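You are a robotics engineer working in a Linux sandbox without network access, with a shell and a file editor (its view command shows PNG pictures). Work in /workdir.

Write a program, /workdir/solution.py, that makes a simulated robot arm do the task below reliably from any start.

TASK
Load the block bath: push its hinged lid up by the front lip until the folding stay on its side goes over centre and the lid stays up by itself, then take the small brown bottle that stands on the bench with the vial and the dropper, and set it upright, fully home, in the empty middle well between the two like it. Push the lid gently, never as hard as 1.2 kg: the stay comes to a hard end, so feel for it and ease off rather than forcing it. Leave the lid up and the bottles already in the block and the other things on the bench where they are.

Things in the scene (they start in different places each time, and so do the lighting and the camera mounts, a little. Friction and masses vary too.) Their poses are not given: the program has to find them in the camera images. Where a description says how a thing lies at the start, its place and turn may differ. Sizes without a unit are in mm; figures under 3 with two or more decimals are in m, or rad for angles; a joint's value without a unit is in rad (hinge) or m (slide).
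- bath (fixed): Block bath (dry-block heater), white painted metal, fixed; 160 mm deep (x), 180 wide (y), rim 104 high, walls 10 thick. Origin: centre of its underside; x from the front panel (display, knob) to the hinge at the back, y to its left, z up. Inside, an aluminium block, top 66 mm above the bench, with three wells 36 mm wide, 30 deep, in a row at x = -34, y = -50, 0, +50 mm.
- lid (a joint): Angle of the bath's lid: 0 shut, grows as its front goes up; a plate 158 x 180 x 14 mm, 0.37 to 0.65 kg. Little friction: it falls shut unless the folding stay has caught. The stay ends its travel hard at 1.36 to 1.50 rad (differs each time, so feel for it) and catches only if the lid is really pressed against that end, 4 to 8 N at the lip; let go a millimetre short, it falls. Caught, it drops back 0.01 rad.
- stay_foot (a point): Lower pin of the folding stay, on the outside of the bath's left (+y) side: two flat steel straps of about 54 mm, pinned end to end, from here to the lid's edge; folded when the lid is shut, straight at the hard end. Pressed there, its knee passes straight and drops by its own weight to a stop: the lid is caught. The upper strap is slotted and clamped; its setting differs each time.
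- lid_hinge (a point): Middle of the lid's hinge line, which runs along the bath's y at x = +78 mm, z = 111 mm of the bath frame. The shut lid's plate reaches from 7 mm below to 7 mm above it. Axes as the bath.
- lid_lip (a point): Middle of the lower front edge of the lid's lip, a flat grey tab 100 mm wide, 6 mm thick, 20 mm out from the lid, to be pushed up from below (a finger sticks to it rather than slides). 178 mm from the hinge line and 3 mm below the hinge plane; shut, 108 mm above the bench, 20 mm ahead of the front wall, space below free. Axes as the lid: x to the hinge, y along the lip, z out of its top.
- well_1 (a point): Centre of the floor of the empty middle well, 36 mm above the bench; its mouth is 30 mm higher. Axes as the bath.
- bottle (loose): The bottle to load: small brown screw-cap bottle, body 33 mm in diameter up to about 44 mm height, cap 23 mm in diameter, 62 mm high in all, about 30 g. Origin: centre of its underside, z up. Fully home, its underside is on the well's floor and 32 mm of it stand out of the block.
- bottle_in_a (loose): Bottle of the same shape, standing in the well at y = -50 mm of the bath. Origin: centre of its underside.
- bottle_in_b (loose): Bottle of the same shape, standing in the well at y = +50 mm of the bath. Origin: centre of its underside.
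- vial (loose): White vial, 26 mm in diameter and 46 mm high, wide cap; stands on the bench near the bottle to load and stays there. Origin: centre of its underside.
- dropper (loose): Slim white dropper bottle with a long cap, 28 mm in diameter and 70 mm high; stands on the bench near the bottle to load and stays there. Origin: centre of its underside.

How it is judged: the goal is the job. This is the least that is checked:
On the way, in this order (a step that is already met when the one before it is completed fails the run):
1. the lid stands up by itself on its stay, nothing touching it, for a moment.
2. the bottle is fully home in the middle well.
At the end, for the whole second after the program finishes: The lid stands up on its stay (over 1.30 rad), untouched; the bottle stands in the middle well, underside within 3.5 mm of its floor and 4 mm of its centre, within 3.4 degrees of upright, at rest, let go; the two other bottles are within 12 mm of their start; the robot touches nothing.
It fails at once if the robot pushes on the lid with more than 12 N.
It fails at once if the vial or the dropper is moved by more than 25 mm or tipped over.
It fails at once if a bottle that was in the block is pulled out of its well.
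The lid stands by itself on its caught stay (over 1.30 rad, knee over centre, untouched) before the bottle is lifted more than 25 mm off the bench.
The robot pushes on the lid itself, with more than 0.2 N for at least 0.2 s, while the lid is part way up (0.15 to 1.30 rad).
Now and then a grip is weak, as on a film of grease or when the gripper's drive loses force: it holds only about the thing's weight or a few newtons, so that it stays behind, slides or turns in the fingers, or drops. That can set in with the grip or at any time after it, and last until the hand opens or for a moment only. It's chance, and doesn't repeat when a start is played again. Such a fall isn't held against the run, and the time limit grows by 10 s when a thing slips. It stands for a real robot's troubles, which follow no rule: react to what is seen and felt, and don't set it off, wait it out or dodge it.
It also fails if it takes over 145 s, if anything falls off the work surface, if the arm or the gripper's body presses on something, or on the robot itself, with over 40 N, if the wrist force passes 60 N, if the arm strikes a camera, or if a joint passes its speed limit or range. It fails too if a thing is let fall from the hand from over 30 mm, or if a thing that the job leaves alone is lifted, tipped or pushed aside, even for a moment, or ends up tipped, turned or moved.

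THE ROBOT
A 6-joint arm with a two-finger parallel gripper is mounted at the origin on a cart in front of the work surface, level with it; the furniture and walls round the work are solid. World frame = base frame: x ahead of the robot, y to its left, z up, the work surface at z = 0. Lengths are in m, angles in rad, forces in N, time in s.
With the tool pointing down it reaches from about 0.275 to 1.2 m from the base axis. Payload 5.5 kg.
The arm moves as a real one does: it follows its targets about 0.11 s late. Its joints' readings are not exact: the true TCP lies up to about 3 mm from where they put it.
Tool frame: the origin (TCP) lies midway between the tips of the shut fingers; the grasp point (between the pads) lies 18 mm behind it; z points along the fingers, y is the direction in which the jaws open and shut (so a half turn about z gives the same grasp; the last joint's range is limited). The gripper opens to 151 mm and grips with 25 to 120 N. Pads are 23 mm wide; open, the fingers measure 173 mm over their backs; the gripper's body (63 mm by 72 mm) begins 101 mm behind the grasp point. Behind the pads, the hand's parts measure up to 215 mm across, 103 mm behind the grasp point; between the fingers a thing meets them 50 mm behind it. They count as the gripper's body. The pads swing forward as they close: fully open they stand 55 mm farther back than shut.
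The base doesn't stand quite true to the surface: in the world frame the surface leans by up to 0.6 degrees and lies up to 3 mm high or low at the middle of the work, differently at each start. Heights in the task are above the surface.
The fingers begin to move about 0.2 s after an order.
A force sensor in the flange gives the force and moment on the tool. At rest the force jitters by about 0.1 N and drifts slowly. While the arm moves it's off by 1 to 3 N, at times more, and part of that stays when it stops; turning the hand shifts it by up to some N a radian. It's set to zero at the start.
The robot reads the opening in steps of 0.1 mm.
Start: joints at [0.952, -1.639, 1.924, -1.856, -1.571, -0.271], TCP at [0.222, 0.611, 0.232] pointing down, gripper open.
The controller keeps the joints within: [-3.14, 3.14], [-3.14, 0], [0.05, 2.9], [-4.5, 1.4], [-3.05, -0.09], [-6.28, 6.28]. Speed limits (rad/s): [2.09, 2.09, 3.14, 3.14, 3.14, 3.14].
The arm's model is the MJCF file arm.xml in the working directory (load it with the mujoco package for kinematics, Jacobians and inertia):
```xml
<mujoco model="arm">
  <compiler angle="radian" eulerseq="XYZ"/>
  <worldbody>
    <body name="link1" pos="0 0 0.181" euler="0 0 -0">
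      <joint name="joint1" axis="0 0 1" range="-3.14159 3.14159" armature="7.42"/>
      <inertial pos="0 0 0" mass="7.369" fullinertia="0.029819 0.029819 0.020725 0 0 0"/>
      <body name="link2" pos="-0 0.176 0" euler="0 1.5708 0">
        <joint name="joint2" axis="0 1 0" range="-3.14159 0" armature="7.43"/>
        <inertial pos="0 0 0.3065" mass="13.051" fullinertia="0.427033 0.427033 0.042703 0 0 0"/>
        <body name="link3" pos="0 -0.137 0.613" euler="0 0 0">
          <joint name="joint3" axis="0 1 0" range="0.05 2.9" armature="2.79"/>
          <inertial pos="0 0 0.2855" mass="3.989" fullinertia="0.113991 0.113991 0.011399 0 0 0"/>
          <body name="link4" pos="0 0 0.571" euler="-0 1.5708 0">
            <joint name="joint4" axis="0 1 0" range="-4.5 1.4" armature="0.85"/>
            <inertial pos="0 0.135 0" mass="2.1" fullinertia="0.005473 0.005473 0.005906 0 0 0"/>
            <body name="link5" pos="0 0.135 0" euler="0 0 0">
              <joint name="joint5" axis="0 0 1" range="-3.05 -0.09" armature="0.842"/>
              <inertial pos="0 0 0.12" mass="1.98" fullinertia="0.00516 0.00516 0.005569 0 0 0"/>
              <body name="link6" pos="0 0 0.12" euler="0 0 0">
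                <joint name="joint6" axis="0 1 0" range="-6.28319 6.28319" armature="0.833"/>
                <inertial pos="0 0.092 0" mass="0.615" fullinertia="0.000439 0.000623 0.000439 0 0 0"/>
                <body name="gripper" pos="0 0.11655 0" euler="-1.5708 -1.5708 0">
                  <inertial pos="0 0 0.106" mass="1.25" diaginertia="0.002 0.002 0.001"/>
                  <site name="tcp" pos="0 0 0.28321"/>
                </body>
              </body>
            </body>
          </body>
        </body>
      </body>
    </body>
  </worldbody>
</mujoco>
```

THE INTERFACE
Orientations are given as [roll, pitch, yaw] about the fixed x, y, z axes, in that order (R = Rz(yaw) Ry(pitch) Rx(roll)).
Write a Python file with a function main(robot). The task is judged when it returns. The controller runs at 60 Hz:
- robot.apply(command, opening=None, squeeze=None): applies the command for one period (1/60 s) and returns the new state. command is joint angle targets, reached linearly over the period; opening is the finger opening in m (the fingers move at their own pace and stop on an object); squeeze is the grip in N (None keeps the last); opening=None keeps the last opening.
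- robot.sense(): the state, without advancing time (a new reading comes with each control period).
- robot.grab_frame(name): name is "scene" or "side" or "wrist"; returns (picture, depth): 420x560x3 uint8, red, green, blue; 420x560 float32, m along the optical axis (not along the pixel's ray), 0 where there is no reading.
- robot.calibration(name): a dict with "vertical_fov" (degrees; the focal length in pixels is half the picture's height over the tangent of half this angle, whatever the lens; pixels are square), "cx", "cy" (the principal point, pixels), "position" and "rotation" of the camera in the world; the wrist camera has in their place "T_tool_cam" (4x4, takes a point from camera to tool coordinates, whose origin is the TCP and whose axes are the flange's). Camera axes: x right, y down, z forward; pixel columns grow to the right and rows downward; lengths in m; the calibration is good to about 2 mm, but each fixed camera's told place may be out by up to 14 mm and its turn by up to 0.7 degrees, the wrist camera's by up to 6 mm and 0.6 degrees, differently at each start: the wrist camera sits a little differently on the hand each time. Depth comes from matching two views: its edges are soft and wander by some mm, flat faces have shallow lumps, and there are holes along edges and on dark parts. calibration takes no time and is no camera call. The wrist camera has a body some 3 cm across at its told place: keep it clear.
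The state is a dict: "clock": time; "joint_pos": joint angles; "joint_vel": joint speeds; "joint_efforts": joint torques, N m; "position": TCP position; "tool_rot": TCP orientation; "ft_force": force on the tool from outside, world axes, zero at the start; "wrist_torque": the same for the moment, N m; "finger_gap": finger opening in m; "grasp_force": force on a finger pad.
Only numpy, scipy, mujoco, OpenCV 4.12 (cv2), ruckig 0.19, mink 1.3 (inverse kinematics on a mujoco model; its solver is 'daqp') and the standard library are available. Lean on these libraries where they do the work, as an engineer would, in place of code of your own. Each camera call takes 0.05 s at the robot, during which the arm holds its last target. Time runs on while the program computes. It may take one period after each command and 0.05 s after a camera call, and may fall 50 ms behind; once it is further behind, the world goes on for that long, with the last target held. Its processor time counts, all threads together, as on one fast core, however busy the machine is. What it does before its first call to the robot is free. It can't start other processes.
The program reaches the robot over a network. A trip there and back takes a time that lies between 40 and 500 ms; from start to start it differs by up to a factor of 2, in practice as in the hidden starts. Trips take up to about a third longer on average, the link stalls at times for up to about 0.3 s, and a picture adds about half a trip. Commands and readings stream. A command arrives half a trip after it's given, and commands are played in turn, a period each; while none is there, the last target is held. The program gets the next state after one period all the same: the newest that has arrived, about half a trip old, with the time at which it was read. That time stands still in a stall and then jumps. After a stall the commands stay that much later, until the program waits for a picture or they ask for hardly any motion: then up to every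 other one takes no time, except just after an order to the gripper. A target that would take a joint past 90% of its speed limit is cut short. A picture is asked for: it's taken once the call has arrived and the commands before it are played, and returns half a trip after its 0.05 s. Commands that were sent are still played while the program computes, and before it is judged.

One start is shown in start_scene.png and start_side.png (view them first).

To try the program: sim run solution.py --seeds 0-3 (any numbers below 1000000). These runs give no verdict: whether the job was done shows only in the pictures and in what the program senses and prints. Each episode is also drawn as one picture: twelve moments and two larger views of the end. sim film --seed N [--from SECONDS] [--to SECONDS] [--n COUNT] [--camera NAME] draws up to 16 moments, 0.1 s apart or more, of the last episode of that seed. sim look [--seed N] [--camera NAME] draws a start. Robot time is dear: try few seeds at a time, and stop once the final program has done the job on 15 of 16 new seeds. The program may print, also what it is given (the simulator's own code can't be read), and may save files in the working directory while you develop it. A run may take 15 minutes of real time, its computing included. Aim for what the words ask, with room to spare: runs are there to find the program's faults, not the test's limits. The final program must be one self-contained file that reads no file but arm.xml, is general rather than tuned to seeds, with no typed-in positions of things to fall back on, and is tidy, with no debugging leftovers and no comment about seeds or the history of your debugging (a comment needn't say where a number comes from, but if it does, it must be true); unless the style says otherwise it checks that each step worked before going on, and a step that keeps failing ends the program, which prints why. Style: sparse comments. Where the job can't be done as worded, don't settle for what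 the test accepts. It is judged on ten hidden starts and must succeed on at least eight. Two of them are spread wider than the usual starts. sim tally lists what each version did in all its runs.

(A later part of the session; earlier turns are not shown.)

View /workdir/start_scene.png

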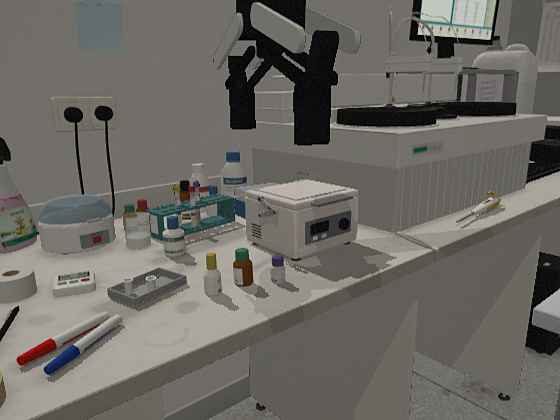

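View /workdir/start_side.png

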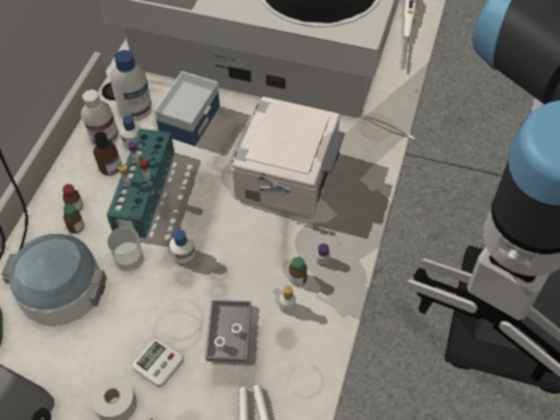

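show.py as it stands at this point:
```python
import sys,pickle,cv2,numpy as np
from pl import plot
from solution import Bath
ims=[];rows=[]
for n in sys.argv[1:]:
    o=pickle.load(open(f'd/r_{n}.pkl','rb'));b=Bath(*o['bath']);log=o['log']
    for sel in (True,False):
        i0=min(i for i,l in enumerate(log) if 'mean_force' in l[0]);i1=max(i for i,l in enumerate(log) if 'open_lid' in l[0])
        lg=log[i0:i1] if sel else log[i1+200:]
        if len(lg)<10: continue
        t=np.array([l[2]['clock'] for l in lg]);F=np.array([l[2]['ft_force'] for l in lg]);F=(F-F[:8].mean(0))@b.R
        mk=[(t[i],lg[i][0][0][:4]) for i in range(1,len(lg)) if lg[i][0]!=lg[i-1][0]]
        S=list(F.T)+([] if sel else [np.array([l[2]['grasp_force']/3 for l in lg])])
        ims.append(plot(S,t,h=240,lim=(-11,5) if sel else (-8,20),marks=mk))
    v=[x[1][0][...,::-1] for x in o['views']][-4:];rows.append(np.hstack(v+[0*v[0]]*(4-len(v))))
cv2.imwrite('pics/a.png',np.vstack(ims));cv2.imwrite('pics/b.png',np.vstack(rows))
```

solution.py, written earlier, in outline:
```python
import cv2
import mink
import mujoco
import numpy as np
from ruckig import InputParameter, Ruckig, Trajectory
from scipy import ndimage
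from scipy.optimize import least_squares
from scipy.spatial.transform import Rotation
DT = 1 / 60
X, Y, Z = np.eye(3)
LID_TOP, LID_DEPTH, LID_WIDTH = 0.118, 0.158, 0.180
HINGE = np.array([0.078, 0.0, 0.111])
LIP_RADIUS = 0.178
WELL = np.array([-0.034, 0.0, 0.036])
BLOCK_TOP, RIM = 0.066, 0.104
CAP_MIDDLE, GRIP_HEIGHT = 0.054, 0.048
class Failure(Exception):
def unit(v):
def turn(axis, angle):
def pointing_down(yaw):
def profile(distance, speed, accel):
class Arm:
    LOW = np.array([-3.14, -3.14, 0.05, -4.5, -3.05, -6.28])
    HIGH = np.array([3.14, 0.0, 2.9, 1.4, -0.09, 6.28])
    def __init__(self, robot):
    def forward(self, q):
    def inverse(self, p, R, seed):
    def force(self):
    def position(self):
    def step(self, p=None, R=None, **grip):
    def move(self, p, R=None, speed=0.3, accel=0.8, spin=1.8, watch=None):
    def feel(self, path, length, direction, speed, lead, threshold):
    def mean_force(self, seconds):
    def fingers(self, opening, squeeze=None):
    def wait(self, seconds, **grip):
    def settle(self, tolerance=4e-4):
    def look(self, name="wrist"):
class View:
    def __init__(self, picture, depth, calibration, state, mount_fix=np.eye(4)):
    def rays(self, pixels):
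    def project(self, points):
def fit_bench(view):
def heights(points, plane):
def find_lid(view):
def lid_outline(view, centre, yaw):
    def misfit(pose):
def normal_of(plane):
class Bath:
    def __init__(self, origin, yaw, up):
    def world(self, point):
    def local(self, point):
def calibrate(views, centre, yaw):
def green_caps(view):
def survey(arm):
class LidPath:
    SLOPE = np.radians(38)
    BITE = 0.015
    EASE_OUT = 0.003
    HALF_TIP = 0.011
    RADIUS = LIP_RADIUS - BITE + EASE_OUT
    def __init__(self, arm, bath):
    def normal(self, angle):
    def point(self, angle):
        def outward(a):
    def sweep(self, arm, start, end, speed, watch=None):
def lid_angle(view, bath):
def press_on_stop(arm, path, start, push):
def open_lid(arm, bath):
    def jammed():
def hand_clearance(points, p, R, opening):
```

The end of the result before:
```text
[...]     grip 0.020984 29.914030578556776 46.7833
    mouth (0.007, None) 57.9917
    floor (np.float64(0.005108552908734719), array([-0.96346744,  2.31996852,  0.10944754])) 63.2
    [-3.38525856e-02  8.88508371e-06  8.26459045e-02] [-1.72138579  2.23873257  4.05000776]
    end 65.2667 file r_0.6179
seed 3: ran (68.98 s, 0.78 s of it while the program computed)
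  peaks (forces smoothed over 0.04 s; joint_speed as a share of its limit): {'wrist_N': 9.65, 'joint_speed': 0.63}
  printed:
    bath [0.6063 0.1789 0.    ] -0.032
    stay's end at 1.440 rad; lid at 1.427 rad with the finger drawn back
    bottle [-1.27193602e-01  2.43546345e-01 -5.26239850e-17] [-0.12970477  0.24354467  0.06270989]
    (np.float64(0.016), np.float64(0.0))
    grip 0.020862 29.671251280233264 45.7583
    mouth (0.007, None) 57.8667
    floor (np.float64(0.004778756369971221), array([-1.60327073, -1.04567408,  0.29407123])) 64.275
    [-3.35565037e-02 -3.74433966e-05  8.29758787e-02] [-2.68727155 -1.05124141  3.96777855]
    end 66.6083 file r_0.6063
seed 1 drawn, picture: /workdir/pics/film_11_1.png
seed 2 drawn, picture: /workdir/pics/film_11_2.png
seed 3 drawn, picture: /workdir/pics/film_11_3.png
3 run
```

```bash
cd /workdir; python show.py 0.6339 0.6179 0.6063
```

View /workdir/pics/a.png

View /workdir/pics/b.png

View /workdir/pics/film_11_1.png

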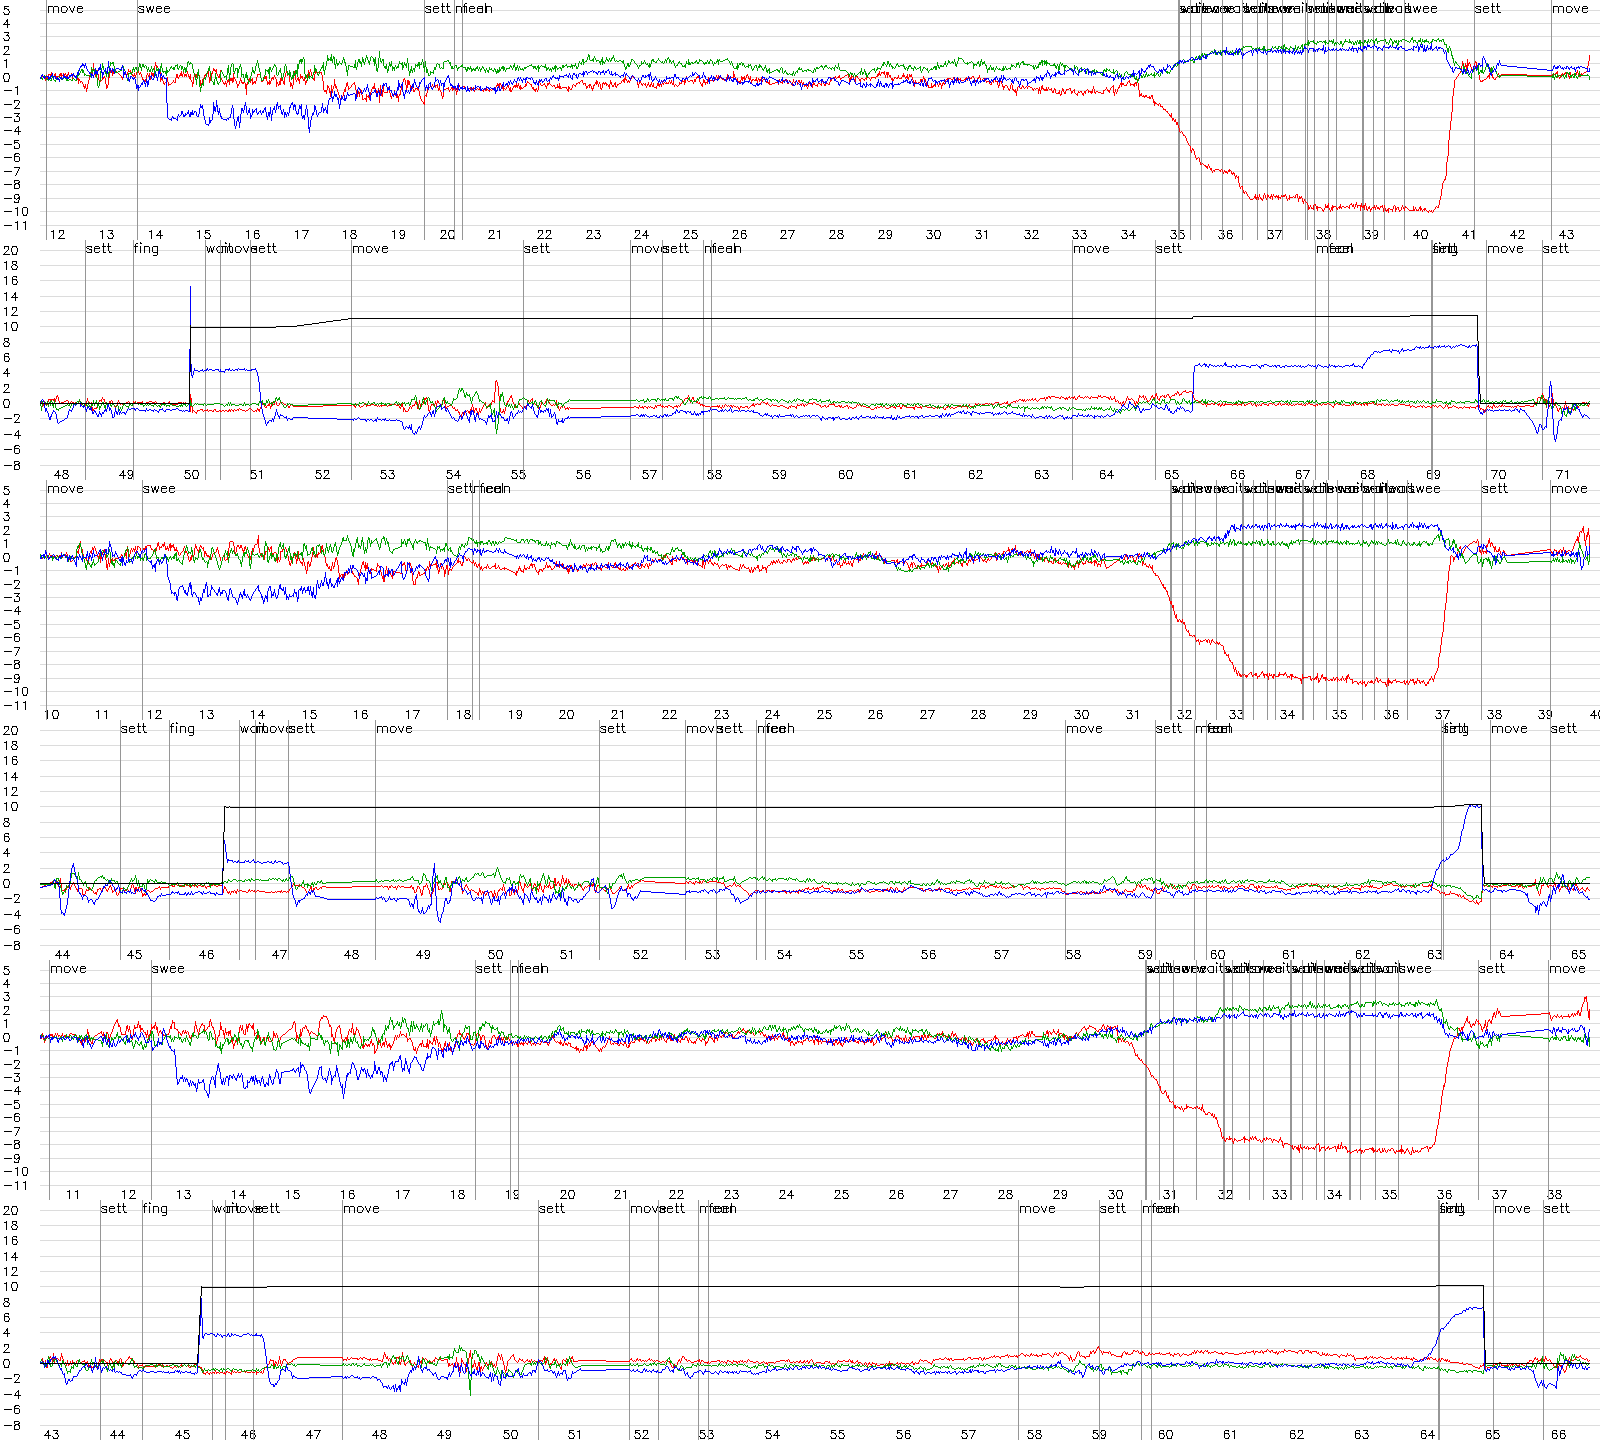

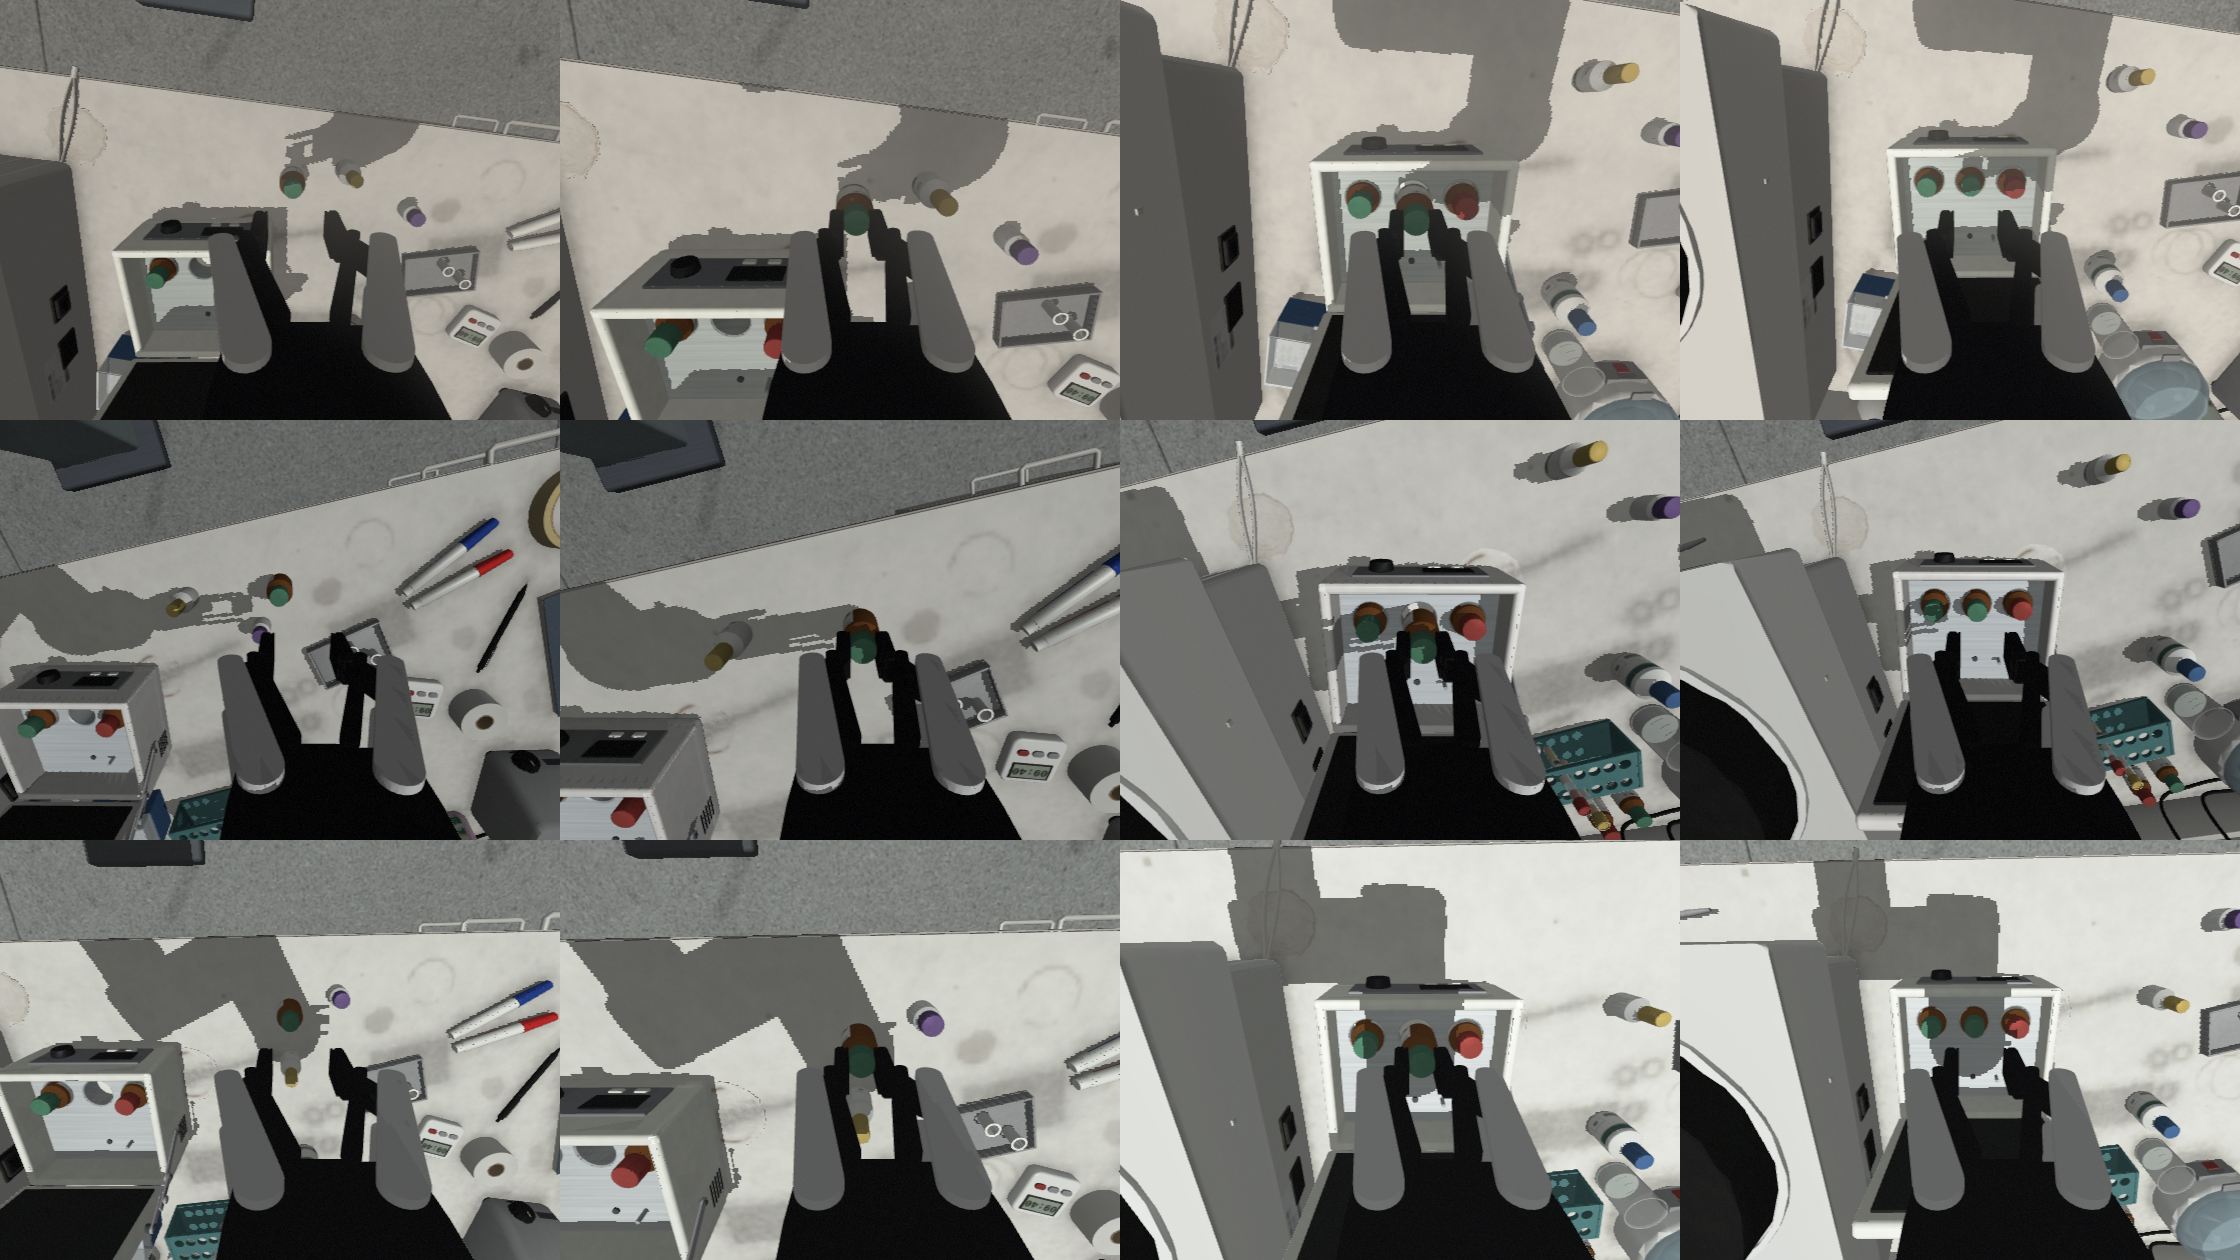

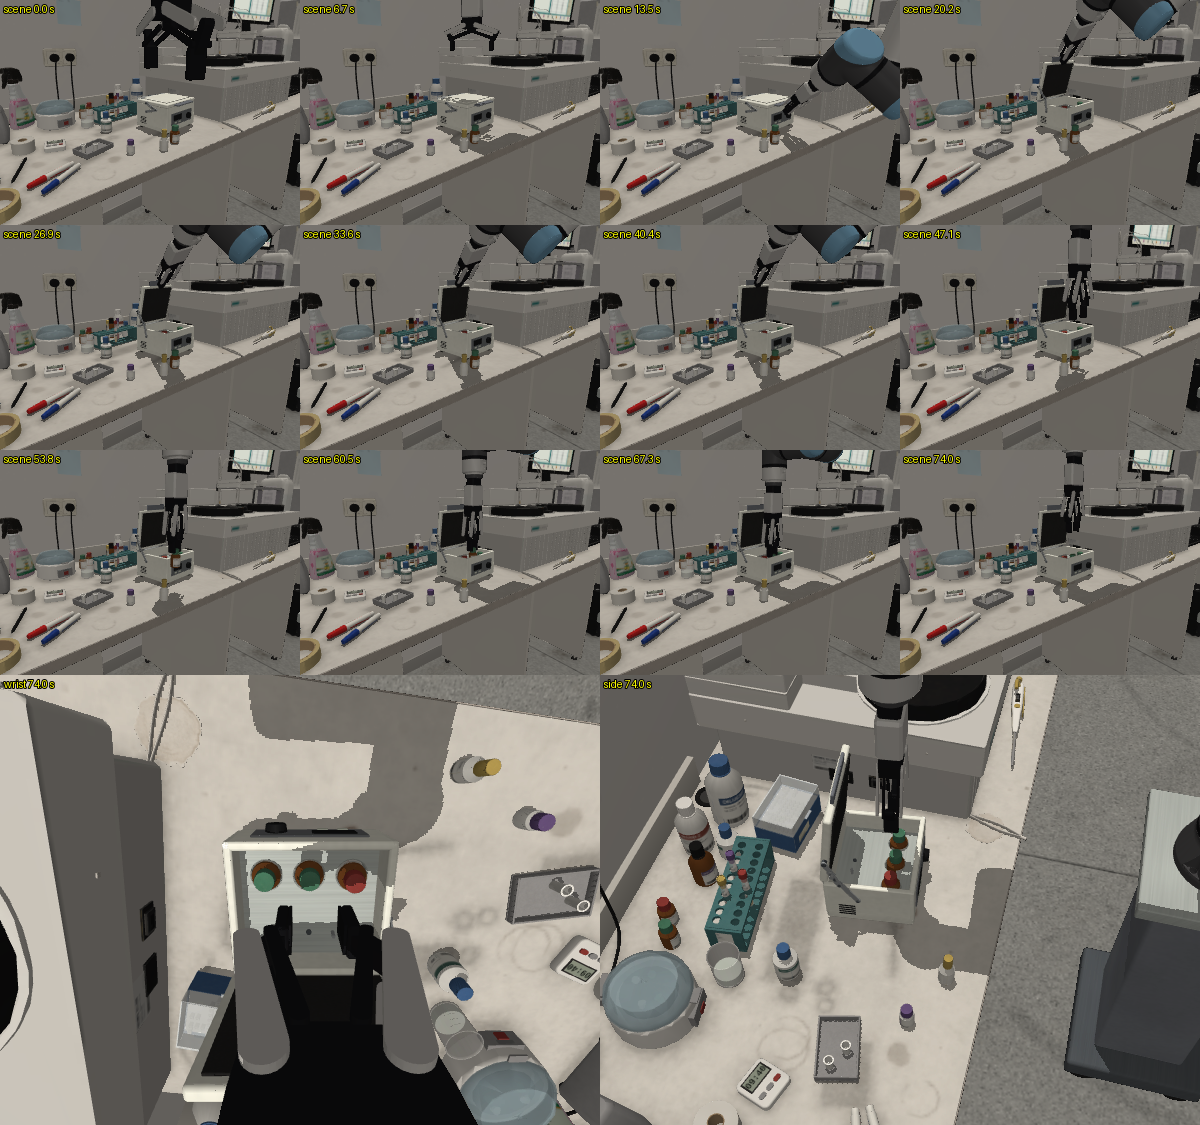

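```bash
cd /workdir; cat > t7.py <<'E'
from solution import *
import pickle,sys
np.set_printoptions(precision=1,suppress=True,linewidth=170)
rows=[]
for n in sys.argv[1:]:
    o=pickle.load(open(f'd/r_{n}.pkl','rb'));row=[]
    for k in (-3,-2):
        _,raw,fix=o['views'][k];v=View(*raw,fix);s=raw[3];R=Rotation.from_euler('xyz',s['tool_rot']).as_matrix()
        T=(v.points-s['position'])@R*1000
        row.append(np.uint8(255*(cv2.resize(v.picture[170:250,255:335,::-1],None,fx=5,fy=5,interpolation=cv2.INTER_CUBIC)/255)**.6))
        m=(v.depth>0)&(abs(T[...,1])<5)&(abs(T[...,0])<30)&(abs(T[...,2]-15)<50)
        img=np.full((400,400,3),255,np.uint8)
        for p,c in zip(T[m],v.picture[m]): cv2.circle(img,(int(200+p[0]*5),int(100+p[2]*5)),2,c[::-1].tolist(),-1)
        P=np.array([[-11.5,-14],[11.5,-14],[11.5,2],[16.5,4],[16.5,48],[-16.5,48],[-16.5,4],[-11.5,2]]);cv2.polylines(img,[np.int32(P*5+[200,100])],True,(0,0,255))
        row.append(img)
    rows.append(np.hstack(row))
    print([(round(l[2]['clock'],1),round(l[2]['finger_gap']*1000,1),round(l[2]['grasp_force'],1)) for l in o['log'][::30] if l[2]['grasp_force']>1 and l[2]['finger_gap']>.01])
cv2.imwrite('pics/a.png',np.vstack(rows))
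E
python t7.py 0.6339 0.6179 0.6063; sim tally
```

View /workdir/pics/a.png

```text
[(50.3, 21.0, 29.8), (50.9, 21.0, 29.8), (51.3, 20.9, 29.9), (52.8, 20.4, 33.1), (53.3, 20.4, 33.1), (53.8, 20.4, 33.1), (54.3, 20.4, 33.1), (54.7, 20.4, 33.1), (55.2, 20.4, 33.1), (55.7, 20.4, 33.1), (57.1, 20.4, 33.1), (57.6, 20.4, 33.1), (58.1, 20.4, 33.1), (58.6, 20.4, 33.1), (59.1, 20.4, 33.1), (59.6, 20.4, 33.1), (60.2, 20.4, 33.1), (60.6, 20.4, 33.2), (61.2, 20.4, 33.2), (61.6, 20.4, 33.2), (62.1, 20.4, 33.2), (62.6, 20.4, 33.2), (63.1, 20.4, 33.2), (63.6, 20.4, 33.3), (64.2, 20.4, 33.3), (64.7, 20.4, 33.3), (65.1, 20.4, 33.3), (65.6, 20.4, 34.0), (66.1, 20.4, 34.0), (66.7, 20.4, 34.0), (67.1, 20.4, 34.0), (67.6, 20.4, 34.0), (68.2, 20.4, 34.1), (68.6, 20.4, 34.2), (69.2, 20.4, 34.2), (69.6, 20.4, 34.3)]
[(46.7, 21.0, 29.9), (47.2, 21.0, 29.9), (47.6, 21.0, 29.8), (48.8, 21.0, 29.8), (49.3, 21.0, 29.9), (49.8, 21.0, 29.9), (50.3, 21.0, 29.9), (50.8, 21.0, 29.9), (51.3, 21.0, 29.9), (51.7, 21.0, 29.9), (52.9, 21.0, 29.9), (53.4, 21.0, 29.9), (53.9, 21.0, 29.9), (54.4, 21.0, 29.9), (54.9, 21.0, 29.9), (55.3, 21.0, 29.9), (55.9, 21.0, 29.9), (56.4, 21.0, 29.9), (56.9, 21.0, 29.9), (57.3, 21.0, 29.9), (57.9, 21.0, 29.9), (58.4, 21.0, 29.9), (58.9, 21.0, 29.9), (59.3, 21.0, 29.9), (59.9, 21.0, 29.9), (60.4, 21.0, 29.9), (60.9, 21.0, 29.9), (61.4, 21.0, 29.9), (61.9, 21.0, 29.9), (62.4, 21.0, 29.9), (62.9, 21.0, 29.9), (63.3, 21.0, 30.3)]
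[(45.6, 20.9, 29.7), (46.0, 20.9, 29.7), (46.5, 20.7, 29.9), (47.8, 20.7, 29.9), (48.2, 20.7, 29.9), (48.8, 20.7, 29.9), (49.3, 20.7, 29.9), (49.8, 20.7, 30.0), (50.2, 20.7, 30.0), (50.8, 20.7, 30.0), (52.0, 20.7, 30.0), (52.5, 20.7, 30.0), (52.9, 20.7, 30.0), (53.5, 20.7, 30.0), (53.9, 20.7, 30.0), (54.5, 20.7, 30.0), (55.0, 20.7, 30.0), (55.5, 20.7, 30.0), (55.9, 20.7, 30.0), (56.4, 20.7, 30.0), (57.0, 20.7, 30.0), (57.5, 20.7, 30.0), (58.0, 20.7, 29.9), (58.5, 20.7, 29.9), (59.0, 20.7, 29.9), (59.5, 20.7, 29.9), (60.0, 20.7, 29.9), (60.5, 20.7, 30.0), (61.0, 20.7, 30.0), (61.4, 20.7, 30.0), (61.9, 20.7, 30.0), (62.5, 20.7, 30.0), (62.9, 20.7, 30.0), (63.5, 20.7, 30.0), (64.0, 20.7, 30.0), (64.5, 20.7, 30.5), (65.0, 20.7, 30.7)]
version 1, probe.py: 4 runs, on seeds 0-3; peak wrist force 0 N, highest fall 0 mm, largest shift of a thing to be left alone 0 mm
version 2, probe.py: 2 runs, on seeds 0-1; peak wrist force 6 N, highest fall 0 mm, largest shift of a thing to be left alone 0 mm
version 3, probe.py: 2 runs, on seeds 0-1; peak wrist force 60 N, highest fall 0 mm, largest shift of a thing to be left alone 0 mm
version 4, probe.py: 3 runs, on seeds 1-3; peak wrist force 11 N, highest fall 0 mm, largest shift of a thing to be left alone 0 mm
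The program as it stands hasn't run.
```

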